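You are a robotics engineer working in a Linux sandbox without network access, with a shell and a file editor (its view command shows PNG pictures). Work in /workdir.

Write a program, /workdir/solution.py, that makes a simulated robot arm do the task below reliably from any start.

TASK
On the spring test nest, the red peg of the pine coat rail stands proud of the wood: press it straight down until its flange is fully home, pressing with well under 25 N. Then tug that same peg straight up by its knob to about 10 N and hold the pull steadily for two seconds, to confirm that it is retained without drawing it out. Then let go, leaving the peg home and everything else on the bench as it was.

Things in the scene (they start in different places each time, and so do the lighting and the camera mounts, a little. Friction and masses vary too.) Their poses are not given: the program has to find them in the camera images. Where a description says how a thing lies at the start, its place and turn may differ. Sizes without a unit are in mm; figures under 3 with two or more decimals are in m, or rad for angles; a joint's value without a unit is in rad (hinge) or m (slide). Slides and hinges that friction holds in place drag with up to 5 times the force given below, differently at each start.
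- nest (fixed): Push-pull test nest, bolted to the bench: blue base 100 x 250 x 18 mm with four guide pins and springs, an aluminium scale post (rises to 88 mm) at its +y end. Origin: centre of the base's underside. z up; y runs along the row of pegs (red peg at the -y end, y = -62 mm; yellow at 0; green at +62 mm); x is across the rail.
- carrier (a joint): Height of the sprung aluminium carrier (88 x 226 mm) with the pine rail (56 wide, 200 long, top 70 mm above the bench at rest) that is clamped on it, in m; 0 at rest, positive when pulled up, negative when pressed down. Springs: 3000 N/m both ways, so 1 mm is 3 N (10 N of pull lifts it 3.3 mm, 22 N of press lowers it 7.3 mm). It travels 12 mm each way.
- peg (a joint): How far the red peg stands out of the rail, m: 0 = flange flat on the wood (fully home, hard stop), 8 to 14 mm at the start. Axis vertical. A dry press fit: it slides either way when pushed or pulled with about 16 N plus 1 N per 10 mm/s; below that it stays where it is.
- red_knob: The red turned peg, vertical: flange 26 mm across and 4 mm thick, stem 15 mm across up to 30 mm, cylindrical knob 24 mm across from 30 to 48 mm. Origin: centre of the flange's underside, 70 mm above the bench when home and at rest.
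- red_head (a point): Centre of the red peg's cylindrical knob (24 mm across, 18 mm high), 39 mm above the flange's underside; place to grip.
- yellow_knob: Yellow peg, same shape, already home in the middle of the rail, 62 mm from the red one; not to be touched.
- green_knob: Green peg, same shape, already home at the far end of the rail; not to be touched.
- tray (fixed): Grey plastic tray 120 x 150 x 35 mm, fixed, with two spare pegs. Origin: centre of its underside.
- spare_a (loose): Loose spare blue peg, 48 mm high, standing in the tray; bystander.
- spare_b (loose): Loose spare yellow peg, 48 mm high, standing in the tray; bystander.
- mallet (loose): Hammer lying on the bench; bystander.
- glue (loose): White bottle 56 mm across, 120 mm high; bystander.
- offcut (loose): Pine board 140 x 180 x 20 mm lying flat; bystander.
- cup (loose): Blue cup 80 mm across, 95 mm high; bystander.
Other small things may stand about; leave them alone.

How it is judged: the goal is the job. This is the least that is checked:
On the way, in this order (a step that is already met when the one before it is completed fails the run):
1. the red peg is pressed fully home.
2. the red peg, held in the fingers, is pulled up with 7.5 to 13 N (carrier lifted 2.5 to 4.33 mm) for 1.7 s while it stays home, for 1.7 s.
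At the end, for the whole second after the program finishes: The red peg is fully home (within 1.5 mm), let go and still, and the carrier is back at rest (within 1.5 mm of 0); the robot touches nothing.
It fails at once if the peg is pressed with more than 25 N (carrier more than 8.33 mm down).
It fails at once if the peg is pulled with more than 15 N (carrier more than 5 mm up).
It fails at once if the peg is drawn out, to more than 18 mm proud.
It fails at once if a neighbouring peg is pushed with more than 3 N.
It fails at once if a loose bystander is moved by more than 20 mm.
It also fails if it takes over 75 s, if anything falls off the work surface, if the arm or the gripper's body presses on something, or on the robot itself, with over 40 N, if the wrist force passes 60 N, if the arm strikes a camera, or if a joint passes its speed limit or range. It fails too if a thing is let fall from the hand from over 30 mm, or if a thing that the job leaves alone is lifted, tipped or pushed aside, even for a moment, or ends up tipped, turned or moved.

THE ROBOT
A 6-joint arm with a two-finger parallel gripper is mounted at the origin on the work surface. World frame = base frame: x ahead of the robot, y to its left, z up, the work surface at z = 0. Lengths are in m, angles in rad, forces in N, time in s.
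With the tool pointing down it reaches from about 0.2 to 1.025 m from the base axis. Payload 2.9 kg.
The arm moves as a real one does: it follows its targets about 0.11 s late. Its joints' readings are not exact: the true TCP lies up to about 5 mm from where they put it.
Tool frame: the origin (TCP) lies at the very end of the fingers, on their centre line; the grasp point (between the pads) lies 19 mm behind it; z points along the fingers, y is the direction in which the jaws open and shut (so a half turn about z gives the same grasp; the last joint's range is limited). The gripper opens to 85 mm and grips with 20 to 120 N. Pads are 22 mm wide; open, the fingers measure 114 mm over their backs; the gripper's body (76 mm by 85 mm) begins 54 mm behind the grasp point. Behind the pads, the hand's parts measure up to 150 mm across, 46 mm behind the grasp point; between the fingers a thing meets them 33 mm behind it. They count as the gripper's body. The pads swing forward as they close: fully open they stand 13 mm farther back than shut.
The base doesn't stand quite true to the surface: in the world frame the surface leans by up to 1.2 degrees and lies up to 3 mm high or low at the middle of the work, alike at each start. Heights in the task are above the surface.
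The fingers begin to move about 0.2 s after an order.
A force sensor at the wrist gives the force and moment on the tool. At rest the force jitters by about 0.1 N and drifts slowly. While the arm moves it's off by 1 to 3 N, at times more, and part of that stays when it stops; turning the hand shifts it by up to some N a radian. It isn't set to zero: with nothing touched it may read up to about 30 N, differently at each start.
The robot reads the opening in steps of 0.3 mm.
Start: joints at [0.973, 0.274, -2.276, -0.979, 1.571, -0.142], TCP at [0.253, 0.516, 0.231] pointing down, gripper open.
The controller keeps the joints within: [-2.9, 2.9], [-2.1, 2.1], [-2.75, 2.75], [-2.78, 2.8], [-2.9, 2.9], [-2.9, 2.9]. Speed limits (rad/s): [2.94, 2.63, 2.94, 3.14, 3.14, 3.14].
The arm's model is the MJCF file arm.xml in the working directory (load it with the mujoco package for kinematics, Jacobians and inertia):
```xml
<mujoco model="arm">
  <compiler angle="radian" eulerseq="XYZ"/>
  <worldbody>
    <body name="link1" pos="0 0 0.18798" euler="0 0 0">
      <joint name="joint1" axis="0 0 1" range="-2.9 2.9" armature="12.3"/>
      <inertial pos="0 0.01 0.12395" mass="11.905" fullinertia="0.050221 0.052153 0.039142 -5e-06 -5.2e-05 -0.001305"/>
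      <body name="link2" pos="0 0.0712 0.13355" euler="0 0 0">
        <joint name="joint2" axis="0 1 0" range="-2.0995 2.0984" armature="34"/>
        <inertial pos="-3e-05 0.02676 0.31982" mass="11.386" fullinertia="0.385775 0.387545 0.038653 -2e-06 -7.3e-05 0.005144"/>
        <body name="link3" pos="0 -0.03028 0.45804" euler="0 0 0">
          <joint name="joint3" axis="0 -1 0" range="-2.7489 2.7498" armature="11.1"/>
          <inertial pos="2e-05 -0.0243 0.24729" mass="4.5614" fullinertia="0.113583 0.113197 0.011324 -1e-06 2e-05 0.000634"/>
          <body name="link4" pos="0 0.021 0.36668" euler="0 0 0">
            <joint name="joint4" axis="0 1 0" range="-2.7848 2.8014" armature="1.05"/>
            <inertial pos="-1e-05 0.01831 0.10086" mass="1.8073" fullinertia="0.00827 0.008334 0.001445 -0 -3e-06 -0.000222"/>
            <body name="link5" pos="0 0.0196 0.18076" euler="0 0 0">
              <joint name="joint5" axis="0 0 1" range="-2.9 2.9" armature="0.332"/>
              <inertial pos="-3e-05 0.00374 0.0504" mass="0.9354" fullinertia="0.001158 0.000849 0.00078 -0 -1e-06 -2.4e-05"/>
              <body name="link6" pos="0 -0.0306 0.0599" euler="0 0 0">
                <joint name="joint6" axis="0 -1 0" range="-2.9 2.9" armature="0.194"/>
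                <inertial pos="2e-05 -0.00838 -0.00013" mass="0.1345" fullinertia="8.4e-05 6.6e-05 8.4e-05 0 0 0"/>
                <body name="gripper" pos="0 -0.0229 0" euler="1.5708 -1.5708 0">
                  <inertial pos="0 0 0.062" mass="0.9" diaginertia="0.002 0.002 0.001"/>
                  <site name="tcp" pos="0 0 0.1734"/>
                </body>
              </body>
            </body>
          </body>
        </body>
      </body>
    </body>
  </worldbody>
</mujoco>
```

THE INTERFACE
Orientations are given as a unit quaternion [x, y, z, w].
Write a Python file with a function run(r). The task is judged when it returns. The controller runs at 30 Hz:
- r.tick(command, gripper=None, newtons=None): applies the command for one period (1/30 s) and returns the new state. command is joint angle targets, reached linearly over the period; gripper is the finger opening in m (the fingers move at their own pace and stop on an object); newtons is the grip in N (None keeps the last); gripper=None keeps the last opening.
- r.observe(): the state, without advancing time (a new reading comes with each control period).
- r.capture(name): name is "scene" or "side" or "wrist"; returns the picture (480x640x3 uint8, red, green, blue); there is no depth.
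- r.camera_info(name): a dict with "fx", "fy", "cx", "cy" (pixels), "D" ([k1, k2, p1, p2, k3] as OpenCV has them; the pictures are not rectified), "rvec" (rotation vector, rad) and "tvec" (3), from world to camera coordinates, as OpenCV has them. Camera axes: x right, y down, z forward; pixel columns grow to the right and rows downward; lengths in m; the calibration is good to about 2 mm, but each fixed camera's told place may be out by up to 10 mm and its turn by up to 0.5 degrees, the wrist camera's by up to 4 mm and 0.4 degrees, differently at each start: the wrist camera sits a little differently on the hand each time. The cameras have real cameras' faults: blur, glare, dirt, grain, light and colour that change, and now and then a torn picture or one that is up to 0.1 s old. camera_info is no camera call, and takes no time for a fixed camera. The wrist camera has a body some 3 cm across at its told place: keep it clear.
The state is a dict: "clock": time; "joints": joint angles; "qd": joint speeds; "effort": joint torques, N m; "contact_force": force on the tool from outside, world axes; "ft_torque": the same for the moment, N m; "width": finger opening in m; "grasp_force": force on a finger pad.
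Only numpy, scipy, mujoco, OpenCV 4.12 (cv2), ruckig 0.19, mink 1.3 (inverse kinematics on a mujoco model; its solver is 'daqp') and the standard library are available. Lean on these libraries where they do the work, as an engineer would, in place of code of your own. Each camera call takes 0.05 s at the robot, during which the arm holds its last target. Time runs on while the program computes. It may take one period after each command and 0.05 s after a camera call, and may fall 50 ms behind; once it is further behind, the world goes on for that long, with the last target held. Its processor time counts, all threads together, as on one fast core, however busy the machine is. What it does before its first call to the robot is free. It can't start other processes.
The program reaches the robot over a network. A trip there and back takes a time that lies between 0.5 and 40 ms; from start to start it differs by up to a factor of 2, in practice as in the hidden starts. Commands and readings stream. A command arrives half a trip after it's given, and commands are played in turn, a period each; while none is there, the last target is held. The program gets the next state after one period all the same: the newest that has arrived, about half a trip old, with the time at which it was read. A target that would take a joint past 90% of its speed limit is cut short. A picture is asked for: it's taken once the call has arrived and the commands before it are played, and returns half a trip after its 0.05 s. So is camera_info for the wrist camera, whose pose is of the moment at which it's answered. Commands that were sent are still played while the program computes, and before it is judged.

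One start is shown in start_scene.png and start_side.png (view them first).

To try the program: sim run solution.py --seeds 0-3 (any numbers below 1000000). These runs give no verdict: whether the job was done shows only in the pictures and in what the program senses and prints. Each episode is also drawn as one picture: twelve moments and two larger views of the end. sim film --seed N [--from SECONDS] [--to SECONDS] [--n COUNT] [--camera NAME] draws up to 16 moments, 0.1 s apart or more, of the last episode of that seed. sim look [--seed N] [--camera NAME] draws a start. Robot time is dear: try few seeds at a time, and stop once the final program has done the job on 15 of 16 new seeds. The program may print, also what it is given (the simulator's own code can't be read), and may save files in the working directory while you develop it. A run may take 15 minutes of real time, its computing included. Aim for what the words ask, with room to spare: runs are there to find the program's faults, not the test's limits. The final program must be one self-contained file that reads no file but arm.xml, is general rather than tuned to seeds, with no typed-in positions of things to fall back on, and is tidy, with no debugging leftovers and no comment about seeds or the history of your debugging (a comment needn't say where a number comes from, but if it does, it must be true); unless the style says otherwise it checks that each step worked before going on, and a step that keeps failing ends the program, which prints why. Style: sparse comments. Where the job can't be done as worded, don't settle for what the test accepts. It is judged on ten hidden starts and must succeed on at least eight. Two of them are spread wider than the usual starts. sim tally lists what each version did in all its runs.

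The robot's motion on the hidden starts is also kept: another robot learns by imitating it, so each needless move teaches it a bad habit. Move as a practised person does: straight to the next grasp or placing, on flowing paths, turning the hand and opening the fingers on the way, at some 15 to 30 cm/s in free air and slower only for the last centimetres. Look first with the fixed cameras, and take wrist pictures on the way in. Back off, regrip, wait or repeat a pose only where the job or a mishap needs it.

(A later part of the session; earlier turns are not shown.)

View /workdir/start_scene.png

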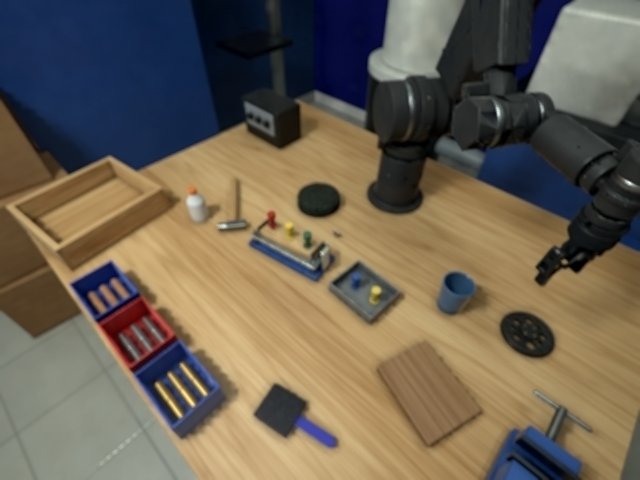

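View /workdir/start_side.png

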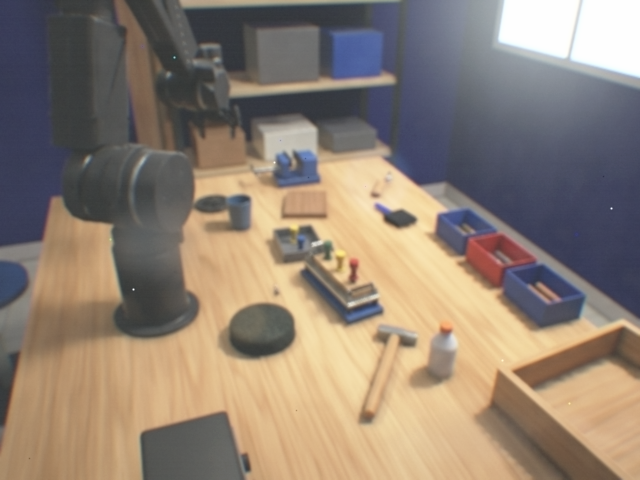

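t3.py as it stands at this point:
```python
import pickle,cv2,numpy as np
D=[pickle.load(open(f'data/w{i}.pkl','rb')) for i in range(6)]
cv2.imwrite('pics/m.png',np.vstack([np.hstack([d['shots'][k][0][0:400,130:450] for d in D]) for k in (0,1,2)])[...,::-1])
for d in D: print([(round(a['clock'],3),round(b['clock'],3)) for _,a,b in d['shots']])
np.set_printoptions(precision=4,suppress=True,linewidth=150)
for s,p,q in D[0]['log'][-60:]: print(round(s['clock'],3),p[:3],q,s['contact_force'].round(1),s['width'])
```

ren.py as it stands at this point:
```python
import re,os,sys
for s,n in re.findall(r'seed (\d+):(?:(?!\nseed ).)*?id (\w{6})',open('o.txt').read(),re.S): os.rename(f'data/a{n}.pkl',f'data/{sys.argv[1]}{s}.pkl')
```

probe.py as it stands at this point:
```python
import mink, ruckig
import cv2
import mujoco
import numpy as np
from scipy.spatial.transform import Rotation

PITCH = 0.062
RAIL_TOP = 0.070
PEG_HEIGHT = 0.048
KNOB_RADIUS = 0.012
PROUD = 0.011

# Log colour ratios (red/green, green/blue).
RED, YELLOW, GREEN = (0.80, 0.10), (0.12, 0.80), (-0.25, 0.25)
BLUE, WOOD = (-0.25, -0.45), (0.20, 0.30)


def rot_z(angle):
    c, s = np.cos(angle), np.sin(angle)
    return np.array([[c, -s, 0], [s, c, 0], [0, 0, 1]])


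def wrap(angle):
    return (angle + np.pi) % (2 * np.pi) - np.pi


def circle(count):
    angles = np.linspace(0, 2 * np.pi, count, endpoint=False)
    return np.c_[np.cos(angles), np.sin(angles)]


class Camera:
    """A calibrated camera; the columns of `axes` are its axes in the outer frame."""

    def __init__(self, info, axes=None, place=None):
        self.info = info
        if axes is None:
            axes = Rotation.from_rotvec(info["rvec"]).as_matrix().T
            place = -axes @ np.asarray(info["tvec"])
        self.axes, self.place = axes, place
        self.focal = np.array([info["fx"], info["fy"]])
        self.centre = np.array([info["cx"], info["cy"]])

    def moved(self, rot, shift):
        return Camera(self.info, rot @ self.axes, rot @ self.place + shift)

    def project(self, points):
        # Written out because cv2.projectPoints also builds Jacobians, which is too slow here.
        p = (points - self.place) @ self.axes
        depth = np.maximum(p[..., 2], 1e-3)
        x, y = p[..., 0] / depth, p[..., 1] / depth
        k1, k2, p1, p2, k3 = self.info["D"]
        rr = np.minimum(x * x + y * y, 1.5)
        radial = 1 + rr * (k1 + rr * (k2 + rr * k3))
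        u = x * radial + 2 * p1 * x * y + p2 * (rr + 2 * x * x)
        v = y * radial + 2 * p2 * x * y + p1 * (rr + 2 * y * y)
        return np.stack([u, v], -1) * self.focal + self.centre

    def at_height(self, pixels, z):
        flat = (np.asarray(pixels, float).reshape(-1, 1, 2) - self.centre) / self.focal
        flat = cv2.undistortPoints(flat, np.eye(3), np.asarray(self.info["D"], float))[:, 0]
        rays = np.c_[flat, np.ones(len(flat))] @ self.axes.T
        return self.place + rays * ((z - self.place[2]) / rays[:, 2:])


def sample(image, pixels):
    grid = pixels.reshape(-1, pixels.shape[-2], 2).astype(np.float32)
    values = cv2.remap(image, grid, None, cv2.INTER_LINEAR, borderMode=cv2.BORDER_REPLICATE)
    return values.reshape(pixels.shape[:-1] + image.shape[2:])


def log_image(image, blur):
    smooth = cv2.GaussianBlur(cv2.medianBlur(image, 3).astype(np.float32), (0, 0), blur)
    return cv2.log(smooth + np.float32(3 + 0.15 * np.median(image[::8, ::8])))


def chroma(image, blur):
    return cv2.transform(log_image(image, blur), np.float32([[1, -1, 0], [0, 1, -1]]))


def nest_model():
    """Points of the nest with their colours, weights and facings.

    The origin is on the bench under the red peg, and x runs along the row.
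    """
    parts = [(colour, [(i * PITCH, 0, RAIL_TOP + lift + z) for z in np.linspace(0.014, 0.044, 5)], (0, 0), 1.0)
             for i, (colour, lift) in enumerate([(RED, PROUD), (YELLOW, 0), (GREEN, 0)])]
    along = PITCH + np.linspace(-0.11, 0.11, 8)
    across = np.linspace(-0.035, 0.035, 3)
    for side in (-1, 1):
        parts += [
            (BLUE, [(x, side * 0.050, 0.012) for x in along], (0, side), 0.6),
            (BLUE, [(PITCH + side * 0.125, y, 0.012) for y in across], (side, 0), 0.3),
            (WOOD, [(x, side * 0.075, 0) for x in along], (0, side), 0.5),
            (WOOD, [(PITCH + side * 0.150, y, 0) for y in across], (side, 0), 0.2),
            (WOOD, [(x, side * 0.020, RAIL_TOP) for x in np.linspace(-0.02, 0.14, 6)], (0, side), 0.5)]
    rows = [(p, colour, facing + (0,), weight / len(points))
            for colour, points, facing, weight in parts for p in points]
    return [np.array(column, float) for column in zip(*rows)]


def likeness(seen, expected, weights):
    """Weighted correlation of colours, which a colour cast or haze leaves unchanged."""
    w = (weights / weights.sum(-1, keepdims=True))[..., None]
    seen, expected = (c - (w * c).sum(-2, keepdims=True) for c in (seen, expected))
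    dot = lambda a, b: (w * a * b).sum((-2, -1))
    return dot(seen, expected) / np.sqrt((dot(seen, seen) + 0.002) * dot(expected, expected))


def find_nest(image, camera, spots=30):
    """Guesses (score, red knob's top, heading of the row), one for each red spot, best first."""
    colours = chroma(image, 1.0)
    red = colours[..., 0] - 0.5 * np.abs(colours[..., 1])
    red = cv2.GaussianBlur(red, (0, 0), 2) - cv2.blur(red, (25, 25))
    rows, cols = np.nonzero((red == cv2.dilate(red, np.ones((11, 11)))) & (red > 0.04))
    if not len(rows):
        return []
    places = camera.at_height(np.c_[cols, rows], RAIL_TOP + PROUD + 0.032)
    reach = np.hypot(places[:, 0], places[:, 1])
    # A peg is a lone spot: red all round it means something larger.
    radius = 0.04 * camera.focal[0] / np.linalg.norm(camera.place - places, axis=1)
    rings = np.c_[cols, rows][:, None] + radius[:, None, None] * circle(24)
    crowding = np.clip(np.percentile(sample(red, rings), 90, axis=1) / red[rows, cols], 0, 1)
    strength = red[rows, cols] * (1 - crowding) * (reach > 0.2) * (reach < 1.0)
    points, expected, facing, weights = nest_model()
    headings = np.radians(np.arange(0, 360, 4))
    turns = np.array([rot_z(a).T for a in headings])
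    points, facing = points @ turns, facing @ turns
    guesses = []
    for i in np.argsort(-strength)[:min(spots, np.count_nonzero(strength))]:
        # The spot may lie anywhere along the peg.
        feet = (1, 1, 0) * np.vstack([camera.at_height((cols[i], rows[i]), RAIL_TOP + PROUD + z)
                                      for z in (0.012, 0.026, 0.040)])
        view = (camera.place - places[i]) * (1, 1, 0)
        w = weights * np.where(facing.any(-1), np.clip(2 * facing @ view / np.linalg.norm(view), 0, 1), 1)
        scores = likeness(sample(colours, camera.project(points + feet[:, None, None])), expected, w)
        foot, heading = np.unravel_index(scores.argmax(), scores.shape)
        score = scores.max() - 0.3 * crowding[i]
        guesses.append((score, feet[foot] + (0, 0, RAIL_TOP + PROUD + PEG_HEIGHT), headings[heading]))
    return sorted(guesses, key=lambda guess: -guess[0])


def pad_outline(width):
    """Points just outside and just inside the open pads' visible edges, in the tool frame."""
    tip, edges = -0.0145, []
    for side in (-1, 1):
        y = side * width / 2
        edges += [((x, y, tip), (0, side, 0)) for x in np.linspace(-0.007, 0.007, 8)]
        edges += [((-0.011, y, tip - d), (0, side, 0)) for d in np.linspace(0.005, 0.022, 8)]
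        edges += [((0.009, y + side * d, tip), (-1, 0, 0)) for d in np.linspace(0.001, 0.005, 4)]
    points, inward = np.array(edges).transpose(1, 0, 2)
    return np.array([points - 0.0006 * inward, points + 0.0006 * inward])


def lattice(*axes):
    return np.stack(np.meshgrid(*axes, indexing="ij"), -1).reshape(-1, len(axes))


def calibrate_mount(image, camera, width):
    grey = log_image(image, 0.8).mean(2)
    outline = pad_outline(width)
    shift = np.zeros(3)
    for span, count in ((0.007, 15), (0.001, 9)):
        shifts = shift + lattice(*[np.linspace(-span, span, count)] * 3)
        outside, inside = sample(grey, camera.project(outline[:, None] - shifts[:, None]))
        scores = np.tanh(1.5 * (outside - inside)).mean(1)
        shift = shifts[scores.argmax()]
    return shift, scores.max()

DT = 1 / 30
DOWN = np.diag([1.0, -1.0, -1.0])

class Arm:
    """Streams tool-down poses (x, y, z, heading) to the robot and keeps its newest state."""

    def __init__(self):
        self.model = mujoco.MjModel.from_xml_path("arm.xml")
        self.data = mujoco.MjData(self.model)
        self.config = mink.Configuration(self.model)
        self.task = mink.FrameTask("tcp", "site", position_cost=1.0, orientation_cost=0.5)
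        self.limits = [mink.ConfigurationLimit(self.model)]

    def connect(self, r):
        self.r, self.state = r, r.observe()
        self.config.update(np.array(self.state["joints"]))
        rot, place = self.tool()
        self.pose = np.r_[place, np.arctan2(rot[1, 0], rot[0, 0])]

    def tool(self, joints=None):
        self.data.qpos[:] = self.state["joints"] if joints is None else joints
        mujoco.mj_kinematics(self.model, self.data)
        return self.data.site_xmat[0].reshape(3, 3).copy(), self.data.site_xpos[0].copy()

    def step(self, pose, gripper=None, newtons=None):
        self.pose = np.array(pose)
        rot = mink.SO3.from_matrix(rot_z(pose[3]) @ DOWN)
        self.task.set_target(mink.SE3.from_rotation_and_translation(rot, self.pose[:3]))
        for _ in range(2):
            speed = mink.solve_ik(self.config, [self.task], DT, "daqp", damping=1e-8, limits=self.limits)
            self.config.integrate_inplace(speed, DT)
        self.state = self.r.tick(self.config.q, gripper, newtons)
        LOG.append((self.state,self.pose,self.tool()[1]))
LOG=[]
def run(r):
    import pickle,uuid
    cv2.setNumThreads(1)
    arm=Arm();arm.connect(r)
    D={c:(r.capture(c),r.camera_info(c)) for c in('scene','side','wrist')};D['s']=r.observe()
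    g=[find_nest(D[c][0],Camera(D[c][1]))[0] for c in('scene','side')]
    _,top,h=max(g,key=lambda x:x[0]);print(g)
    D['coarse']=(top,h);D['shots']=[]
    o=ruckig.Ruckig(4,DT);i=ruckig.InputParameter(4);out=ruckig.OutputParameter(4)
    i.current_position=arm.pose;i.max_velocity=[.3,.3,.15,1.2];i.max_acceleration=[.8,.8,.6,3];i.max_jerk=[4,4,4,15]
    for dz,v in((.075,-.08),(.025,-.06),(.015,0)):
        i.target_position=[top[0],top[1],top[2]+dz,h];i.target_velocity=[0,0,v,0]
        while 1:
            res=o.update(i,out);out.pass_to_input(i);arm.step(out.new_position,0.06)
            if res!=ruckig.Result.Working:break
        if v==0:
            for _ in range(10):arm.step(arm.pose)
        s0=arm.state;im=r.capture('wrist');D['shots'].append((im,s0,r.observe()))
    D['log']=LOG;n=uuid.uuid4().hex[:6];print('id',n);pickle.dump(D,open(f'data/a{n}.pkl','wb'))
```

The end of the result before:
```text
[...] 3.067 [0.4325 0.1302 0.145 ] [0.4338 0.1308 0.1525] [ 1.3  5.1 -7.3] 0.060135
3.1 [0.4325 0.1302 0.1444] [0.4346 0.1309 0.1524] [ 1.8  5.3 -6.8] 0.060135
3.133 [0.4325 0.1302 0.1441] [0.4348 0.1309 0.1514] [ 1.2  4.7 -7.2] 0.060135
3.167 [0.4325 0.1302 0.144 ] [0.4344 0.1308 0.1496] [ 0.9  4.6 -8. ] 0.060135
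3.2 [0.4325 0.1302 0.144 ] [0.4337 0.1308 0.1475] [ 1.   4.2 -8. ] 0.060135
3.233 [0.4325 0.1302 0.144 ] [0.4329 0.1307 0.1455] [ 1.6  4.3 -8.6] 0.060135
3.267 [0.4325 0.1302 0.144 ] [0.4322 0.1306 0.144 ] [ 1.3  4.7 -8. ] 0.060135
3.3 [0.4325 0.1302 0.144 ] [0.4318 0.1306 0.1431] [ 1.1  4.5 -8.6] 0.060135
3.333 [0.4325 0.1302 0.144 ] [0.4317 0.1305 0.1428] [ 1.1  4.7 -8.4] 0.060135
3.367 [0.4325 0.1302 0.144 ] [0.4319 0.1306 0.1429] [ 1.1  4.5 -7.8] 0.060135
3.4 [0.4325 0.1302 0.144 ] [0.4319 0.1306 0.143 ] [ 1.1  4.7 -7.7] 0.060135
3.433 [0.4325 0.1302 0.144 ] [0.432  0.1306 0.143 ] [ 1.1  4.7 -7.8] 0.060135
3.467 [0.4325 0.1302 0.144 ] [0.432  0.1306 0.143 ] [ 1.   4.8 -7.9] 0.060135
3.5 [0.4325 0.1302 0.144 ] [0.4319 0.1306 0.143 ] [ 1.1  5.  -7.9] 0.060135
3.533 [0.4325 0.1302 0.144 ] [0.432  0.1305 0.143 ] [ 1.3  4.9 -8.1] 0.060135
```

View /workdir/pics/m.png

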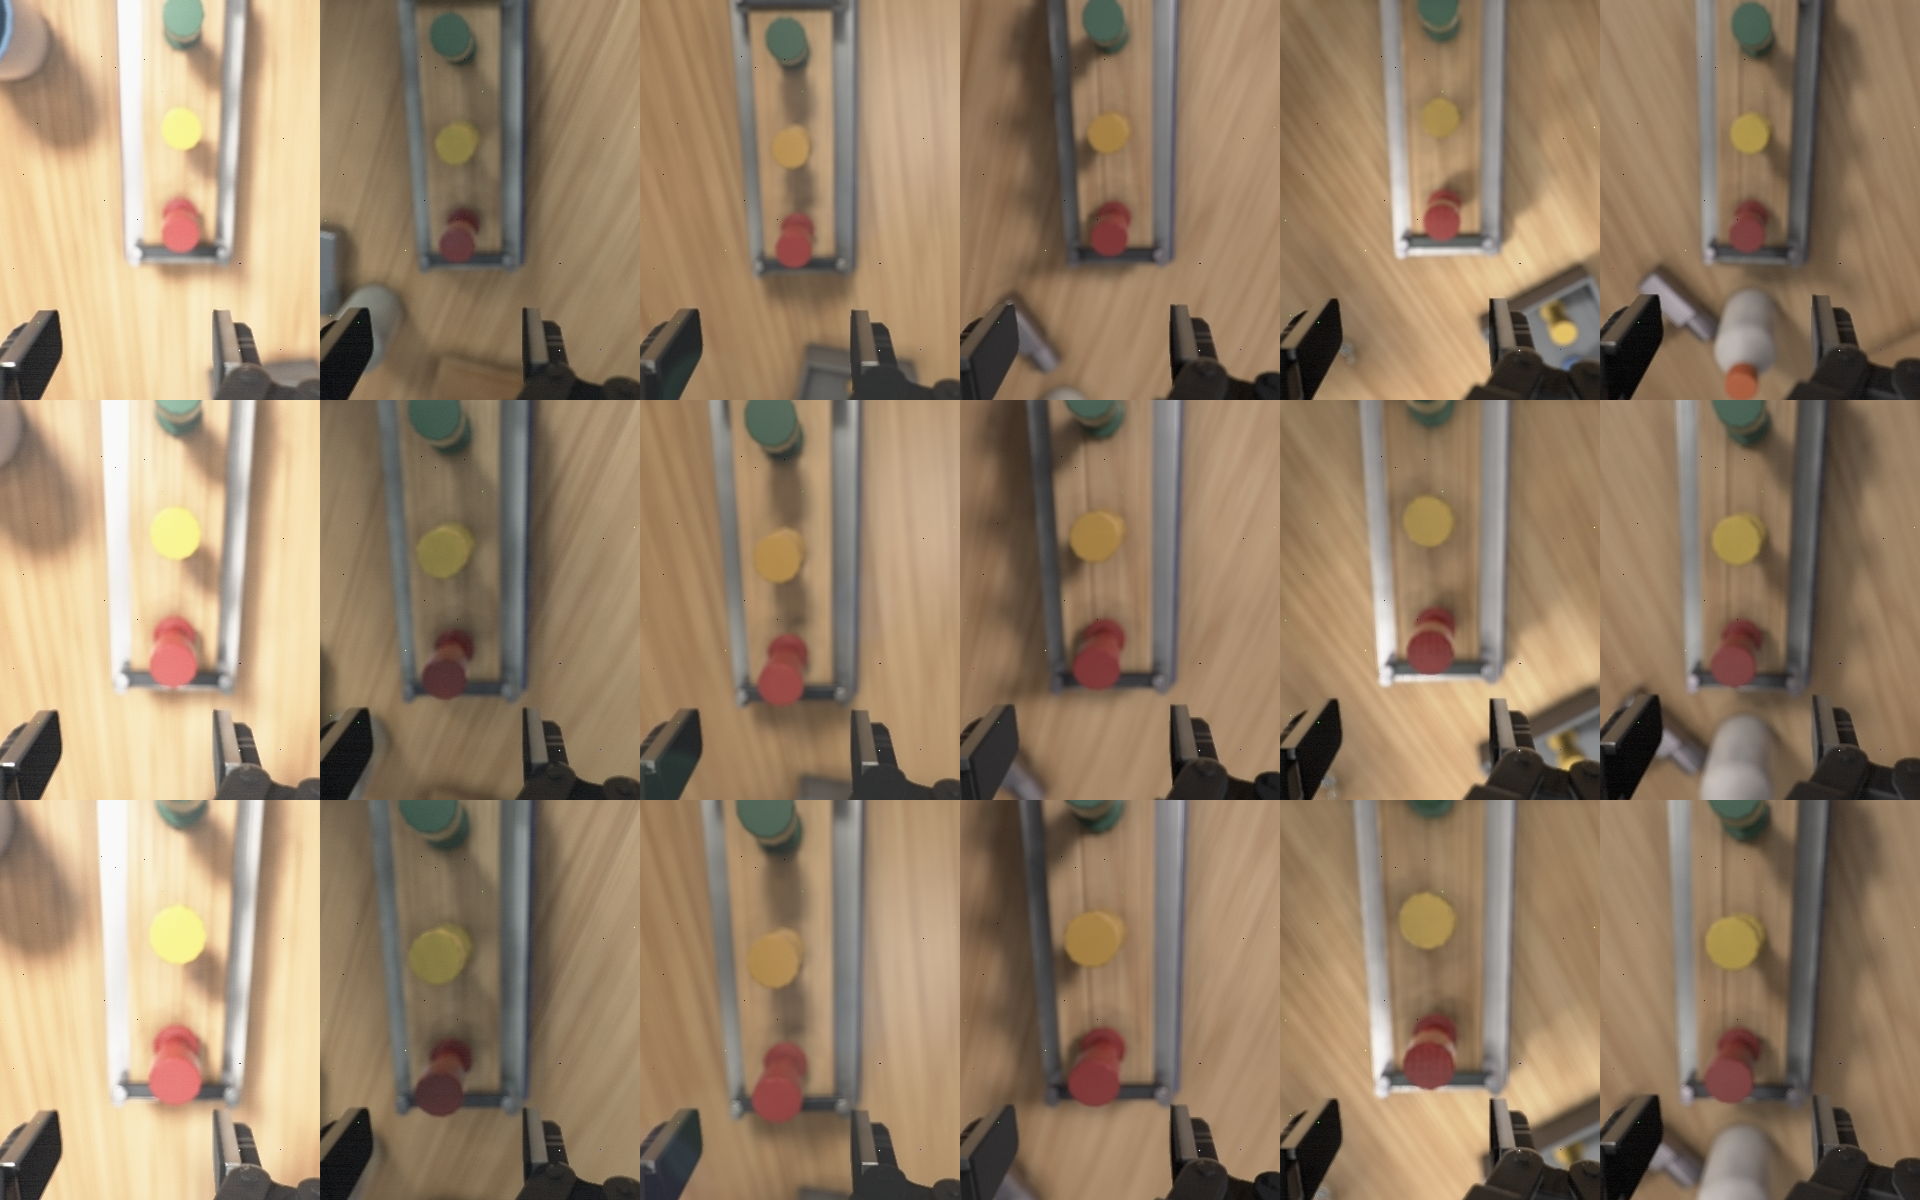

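```bash
cd /workdir; cat > w.py <<'E'


def row_to_world(points, row):
    """Places points given from the red knob's top; a row is (x, y, z, heading)."""
    return points @ rot_z(row[3]).T + row[:3]


def search_row(colours, camera, row):
    """The best match for the three pegs on a coarse grid about a guess, and its score."""
    points, expected = [], []
    for i, colour in enumerate((RED, YELLOW, GREEN)):
        top = np.array([i * PITCH, 0, -PROUD if i else 0])
        points += list(top + np.c_[0.008 * circle(4), np.zeros(4)]) + [top - (0, 0, 0.04)]
        points += [(i * PITCH + x, y, -PROUD - PEG_HEIGHT)
                   for x, y in ((0, -0.022), (0, 0.022), (0.026, 0))]
        expected += [colour] * 5 + [WOOD] * 3
    steps = np.linspace(-0.04, 0.04, 21)
    places = row[:3] + lattice(steps, steps, [0])
    headings = row[3] + np.radians(np.arange(-16, 17, 4))
    turned = np.array(points) @ np.array([rot_z(a).T for a in headings])
    seen = sample(colours, camera.project(places[:, None, None] + turned))
    scores = likeness(seen, np.array(expected), np.ones(len(points)))
    place, heading = np.unravel_index(scores.argmax(), scores.shape)
    return np.r_[places[place], headings[heading]], scores.max()


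def fit_row(image, camera, guess):
    """The row that fits the pegs' outlines in a wrist picture, or None if the fit is poor."""
    colours = chroma(image, 1.0)
    row, score = search_row(colours, camera, guess)
    if score < 0.7:
        return None
    rims = ((KNOB_RADIUS, 0.0), (KNOB_RADIUS, -0.018), (0.013, -0.044), (0.013, -PEG_HEIGHT))
    radial = np.c_[circle(32), np.zeros(32)]
    local = np.array([[radius * radial + (i * PITCH, 0, z) for radius, z in rims] for i in range(3)])
    is_home = np.array([0, 1, 1])[:, None, None, None] * (0, 0, 1)
    contrast = np.float32([(1, -0.3), (-0.5, 1), (-1, 0)])

    def outline(x):
        return camera.project(row_to_world(local - x[4] * is_home, x))

    # Unknowns: the row, how proud the red peg is, and how much the blur fattens outlines.
    x = np.r_[row, PROUD, 0]
    prior, spread = x.copy(), np.array([0.05, 0.05, 0.006, 0.3, 0.002, 1.0])
    for reach in (9, 6, 4, 3):
        pixels = outline(x)
        centres = pixels.mean(2, keepdims=True)
        radii = np.linalg.norm(pixels - centres, axis=-1, keepdims=True)
        normals = (pixels - centres) / radii
        gaps = np.linalg.norm((pixels + 1.5 * normals)[:, :, :, None] - centres[:, None, None, :, 0], axis=-1)
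        clear = (gaps > radii.mean(2)[:, None, None, :, 0]) | np.eye(4, dtype=bool)[:, None]
        use = clear.all(-1) & ((pixels > 6) & (pixels < np.array(image.shape[1::-1]) - 6)).all(-1)
        peg, pixels, normals = np.nonzero(use)[0], pixels[use], normals[use]
        if np.count_nonzero(peg == 0) < 20:
            return None
        offsets = np.arange(-reach - 1, reach + 1.1, 0.5)
        profiles = np.einsum("nkc,nc->nk", sample(
            colours, pixels[:, None] + offsets[:, None] * normals[:, None]), contrast[peg])
        drop = profiles[:, :-4] - profiles[:, 4:]
        peak = np.maximum(drop - 0.7 * drop.max(1, keepdims=True), 0) + 1e-9
        found = peak @ offsets[2:-2] / peak.sum(1)
        weight = np.clip(drop.max(1) / 0.06, 0, 1)
        slopes = [((outline(x + 1e-5 * e)[use] - pixels) * normals).sum(1) / 1e-5 for e in np.eye(6)[:5]]
        jacobian = np.column_stack(slopes + [np.ones(len(peg))])
        misfit = found - x[5]
        step = np.zeros(6)
        for _ in range(4):
            w = 0.5 * weight / np.sqrt(1 + (4 * (misfit - jacobian @ step) / reach) ** 2)
            step = np.linalg.lstsq(np.vstack([w[:, None] * jacobian, np.diag(1 / spread)]),
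                                   np.r_[w * misfit, (prior - x) / spread], rcond=None)[0]
        x = x + step
    good = (np.abs(misfit - jacobian @ step) < 1.5) & (weight > 0.4)
    DBG.update(x=x,score=score,good=[good[peg==i].mean() if (peg==i).any() else 0 for i in range(3)],pix=pixels,g=good)
    return x[:4] if good[peg == 0].mean() > 0.5 and good.mean() > 0.5 else None
E
cat > t3.py <<'E'
exec(open('v.py').read()+open('w.py').read());DBG={}
import pickle,time
cv2.setNumThreads(1)
np.set_printoptions(precision=2,suppress=True,linewidth=170)
m=mujoco.MjModel.from_xml_path('arm.xml');dd=mujoco.MjData(m)
def fk(q):
    dd.qpos[:]=q;mujoco.mj_kinematics(m,dd);return dd.site_xmat[0].reshape(3,3).copy(),dd.site_xpos[0].copy()
cols=[]
for i in range(6):
    d=pickle.load(open(f'data/w{i}.pkl','rb'));R,p=fk(d['s']['joints'])
    cam=Camera(d['wrist'][1]).moved(R.T,-R.T@p);s,_=calibrate_mount(d['wrist'][0],cam,.0855);cam=cam.moved(np.eye(3),s)
    ims=[]
    for im,a,b in d['shots']:
        o=''
        for f in(0.33,1):
            c=cam.moved(*fk(a['joints']*(1-f)+f*b['joints']));t=time.time()
            r=fit_row(im,c,np.r_[d['coarse']]);t=time.time()-t
            o+=f"{DBG['x']*[1e3,1e3,1e3,57.3,1e3,1]} "
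        print(i,o,round(DBG['score'],2),np.array(DBG['good']),r is not None,round(t,3))
        im=im.copy()
        for u,g in zip(DBG['pix'],DBG['g']): im[int(u[1]+.5),int(u[0]+.5)]=(0,0,255) if g else (255,255,255)
        ims.append(im[0:330,230:390])
    cols.append(np.vstack(ims[::2]))
cv2.imwrite('pics/m.png',cv2.resize(np.hstack(cols)[...,::-1],None,fx=2,fy=2,interpolation=0))
E
python t3.py
```

View /workdir/pics/m.png

```text
0 [445.54 140.51 127.26  86.39  11.14  -0.63] [448.32 139.83 125.49  86.66  11.16  -0.65]  0.94 [0.99 0.95 0.83] True 0.034
0 [446.1  140.4  126.76  86.4   10.63  -1.01] [445.36 140.31 121.44  86.41  10.86  -1.04]  0.93 [0.8  0.77 0.93] True 0.03
0 [446.38 140.32 126.4   86.4   10.51  -0.91] [446.43 140.16 126.38  86.38  10.5   -0.92]  0.89 [0.78 0.92 0.96] True 0.029
1 [ 553.04 -333.12  121.62  111.72   11.87   -1.12] [ 552.83 -332.95  118.24  111.99   11.95   -1.13]  0.93 [0.97 0.74 0.98] True 0.028
1 [ 553.64 -333.09  121.4   111.82   10.32   -1.25] [ 553.33 -332.98  117.48  111.82   10.52   -1.26]  0.91 [0.94 0.71 0.9 ] True 0.029
1 [ 553.74 -333.01  121.31  111.87    9.86   -1.37] [ 553.75 -333.02  121.32  111.88    9.86   -1.37]  0.91 [0.93 0.76 0.94] True 0.029
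2 [597.22  49.57 123.26  80.22  11.97  -1.27] [597.25  49.   120.03  80.4   12.04  -1.3 ]  0.92 [0.9  0.81 1.  ] True 0.029
2 [597.58  50.   124.45  80.33  11.39  -1.49] [597.31  50.06 120.47  80.32  11.43  -1.49]  0.91 [0.93 0.78 0.88] True 0.029
2 [597.54  49.97 124.39  80.35  11.6   -1.59] [597.54  49.98 124.41  80.38  11.6   -1.59]  0.92 [0.91 0.82 0.88] True 0.028
3 [ 477.71 -151.3   126.27  107.86   11.15   -1.07] [ 479.29 -152.3   123.38  108.05   11.22   -1.07]  0.94 [0.93 0.94 0.9 ] True 0.028
3 [ 477.59 -151.    125.46  107.68   10.25   -1.2 ] [ 477.32 -150.79  121.68  107.72   10.32   -1.23]  0.94 [0.9  0.89 0.9 ] True 0.028
3 [ 477.58 -151.1   125.33  107.45   10.     -1.26] [ 477.56 -151.08  125.32  107.46   10.     -1.27]  0.93 [0.93 0.92 0.88] True 0.028
4 [468.39  78.43 126.41  60.12  11.83  -1.21] [471.31  77.62 124.04  60.1   11.88  -1.2 ]  0.93 [0.99 0.92 0.98] True 0.027
4 [469.42  78.14 126.88  60.36  11.78  -1.35] [468.83  78.12 121.89  60.42  11.94  -1.36]  0.89 [0.88 0.79 1.  ] True 0.027
4 [468.97  78.19 125.72  60.    11.34  -1.49] [468.94  78.2  125.72  60.05  11.34  -1.49]  0.87 [0.85 0.76 1.  ] True 0.028
5 [ 570.55 -293.53  121.51   65.23   11.49   -1.02] [ 570.48 -293.43  117.19   65.3    11.56   -1.07]  0.93 [0.94 0.74 0.94] True 0.026
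5 [ 571.24 -293.63  121.76   65.28   11.15   -1.13] [ 570.98 -293.4   117.07   65.28   11.3    -1.16]  0.93 [0.93 0.85 0.89] True 0.028
5 [ 571.25 -293.73  120.79   65.36   10.85   -1.12] [ 571.23 -293.72  120.75   65.37   10.85   -1.12]  0.93 [0.88 0.86 0.97] True 0.029
```

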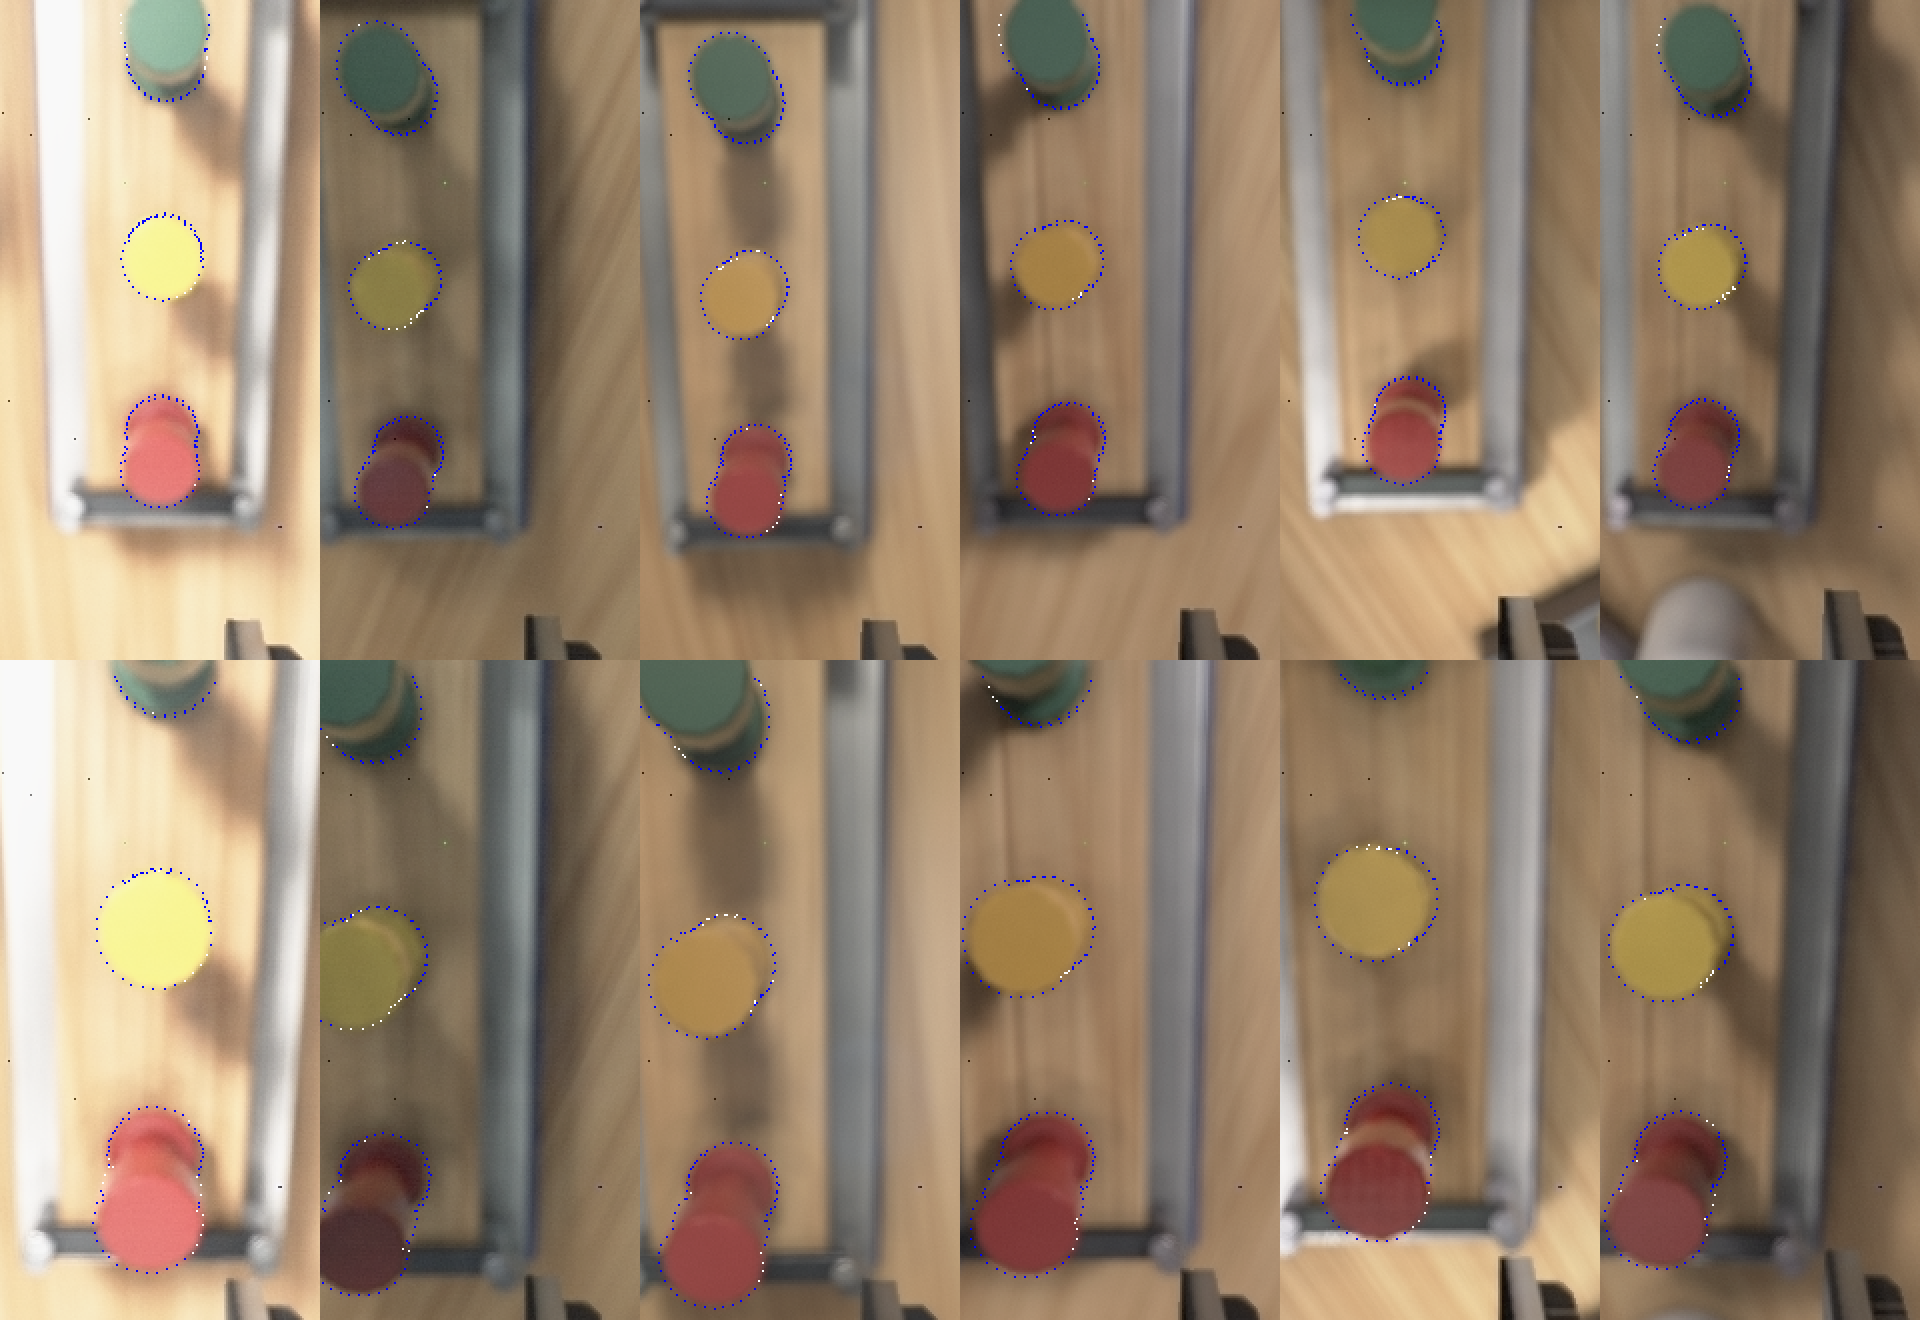

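```bash
cd /workdir; cat > pr.py <<'E'
LOG=[];DBG={}
def run(r):
    import pickle,uuid
    cv2.setNumThreads(1)
    arm=Arm();arm.connect(r)
    D={c:(r.capture(c),r.camera_info(c)) for c in('scene','side','wrist')};D['s']=r.observe()
    g=[find_nest(D[c][0],Camera(D[c][1]))[0] for c in('scene','side')]
    _,top,h=max(g,key=lambda x:x[0]);row=np.r_[top,h]
    R,p=arm.tool();cam=Camera(D['wrist'][1]).moved(R.T,-R.T@p);s,_=calibrate_mount(D['wrist'][0],cam,.0855);cam=cam.moved(np.eye(3),s)
    o=ruckig.Ruckig(4,DT);i=ruckig.InputParameter(4);out=ruckig.OutputParameter(4)
    i.current_position=arm.pose;i.max_velocity=[.3,.3,.12,1.2];i.max_acceleration=[.6,.6,.4,3];i.max_jerk=[2,2,2,15]
    for dz,v in((.075,-.06),(.02,-.06),(-.028,0)):
        i.target_position=row+[0,0,dz,0];i.target_velocity=[0,0,v,0]
        while 1:
            res=o.update(i,out);out.pass_to_input(i);arm.step(out.new_position,0.05)
            if res!=ruckig.Result.Working:break
        if v:
            a=arm.state;im=r.capture('wrist');b=r.observe();f=1-.05/(b['clock']-a['clock'])
            row=fit_row(im,cam.moved(*arm.tool(a['joints']*(1-f)+f*b['joints'])),row);print(row,DBG['x'][4])
    D['n0']=len(LOG)
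    for k in range(15):arm.step(arm.pose)
    F=[]
    for k in range(6):arm.step(arm.pose,0.0,50);F.append(arm.state['contact_force'])
    f0=np.mean(F,0);D['f0']=f0;D['row']=row
    def go(vz):
        f=arm.state['contact_force']-f0
        lat=np.sign(f[:2])*np.maximum(abs(f[:2])-1.5,0)*1e-4
        arm.step(arm.pose+DT*np.r_[lat,vz,0]);return (arm.state['contact_force']-f0)[2]
    for k in range(30):f=go(0)
    for k in range(220):
        f=go(-np.clip((20-f)*1e-3,-.005,.010))
        if f>19.3 and k>60:break
    for k in range(15):f=go(0)
    for k in range(120):f=go(np.clip((10+f)*.7e-3,-.005,.015))
    for k in range(40):f=go(np.clip(f*.8e-3,-.015,.015))
    for k in range(25):arm.step(arm.pose,.05)
    D['log']=LOG;n=uuid.uuid4().hex[:6];print('id',n);pickle.dump(D,open(f'data/a{n}.pkl','wb'))
E
(echo "import mink, ruckig"; cat v.py w.py mo.py pr.py) > probe.py; sim run probe.py --seeds 0-2 | tee o.txt; python ren.py f
cat > pl.py <<'E'
import pickle,sys,cv2,numpy as np
rows=[]
for n in sys.argv[1:]:
    d=pickle.load(open(f'data/{n}.pkl','rb'));L=d['log'][d['n0']-10:]
    t=np.array([l[0]['clock'] for l in L]);t0=t[0];t-=t0
    h=L[-1][1][3];R=np.array([[np.cos(h),np.sin(h),0],[-np.sin(h),np.cos(h),0],[0,0,1]])
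    F=(np.array([l[0]['contact_force'] for l in L])-d['f0'])@R.T
    ref=L[10][1][:3];C=(np.array([l[1][:3] for l in L])-ref)@R.T*1e3;P=(np.array([l[2] for l in L])-ref)@R.T*1e3
    im=np.full((500,1700,3),255,'u1');Y=lambda v:250-v*10
    for v in range(-25,26,5): cv2.line(im,(0,Y(v)),(1700,Y(v)),(210,)*3);cv2.putText(im,str(v),(0,Y(v)),0,.4,(0,0,0))
    for s in range(17): cv2.line(im,(s*100,0),(s*100,500),(225,)*3)
    for v,c in((F[:,0],(0,160,0)),(F[:,1],(200,200,0)),(F[:,2],(0,0,255)),(C[:,2],(150,150,150)),(P[:,2],(0,0,0)),(P[:,1]*5,(255,0,255)),(np.array([l[0]['width']*300 for l in L]),(255,0,0)),(np.array([l[0]['grasp_force']/5 for l in L]),(0,160,255))):
        cv2.polylines(im,[np.c_[t*100,Y(v)].round().astype(np.int32)],False,c,1,cv2.LINE_AA)
    cv2.putText(im,n,(1600,20),0,.6,(0,0,0));rows.append(im)
cv2.imwrite('pics/m.png',np.vstack(rows))
E
python pl.py f0 f1 f2
```

View /workdir/pics/m.png

```text
seed 0: ran (17.82 s, 0.15 s of it while the program computed)
  peaks (forces smoothed over 0.04 s; joint_speed as a share of its limit): {'wrist_N': 44.39, 'joint_speed': 0.3}
  printed:
    [0.44562357 0.140331   0.1271598  1.50675322] 0.011144671713158746
    [0.44610701 0.14043003 0.12612843 1.50775976] 0.010844533202269333
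    id 78c227
seed 1: ran (20.04 s, 0.14 s of it while the program computed)
  peaks (forces smoothed over 0.04 s; joint_speed as a share of its limit): {'wrist_N': 38.22, 'joint_speed': 0.32}
  printed:
    [ 0.55342007 -0.33352567  0.12244307  1.94906743] 0.011890621582486873
    [ 0.55370476 -0.33320685  0.12132394  1.95108805] 0.009930890245286676
    id e740a0
seed 2: ran (18.98 s, 0.15 s of it while the program computed)
  peaks (forces smoothed over 0.04 s; joint_speed as a share of its limit): {'wrist_N': 39.44, 'joint_speed': 0.27}
  printed:
    [0.59752611 0.04956212 0.12391788 1.40000026] 0.01217808986528456
    [0.59763161 0.0498905  0.12462556 1.40313397] 0.011444291219539483
    id 6cc7c2
seed 0 drawn, picture: /workdir/pics/film_33_0.png
seed 1 drawn, picture: /workdir/pics/film_33_1.png
seed 2 drawn, picture: /workdir/pics/film_33_2.png
3 run
```

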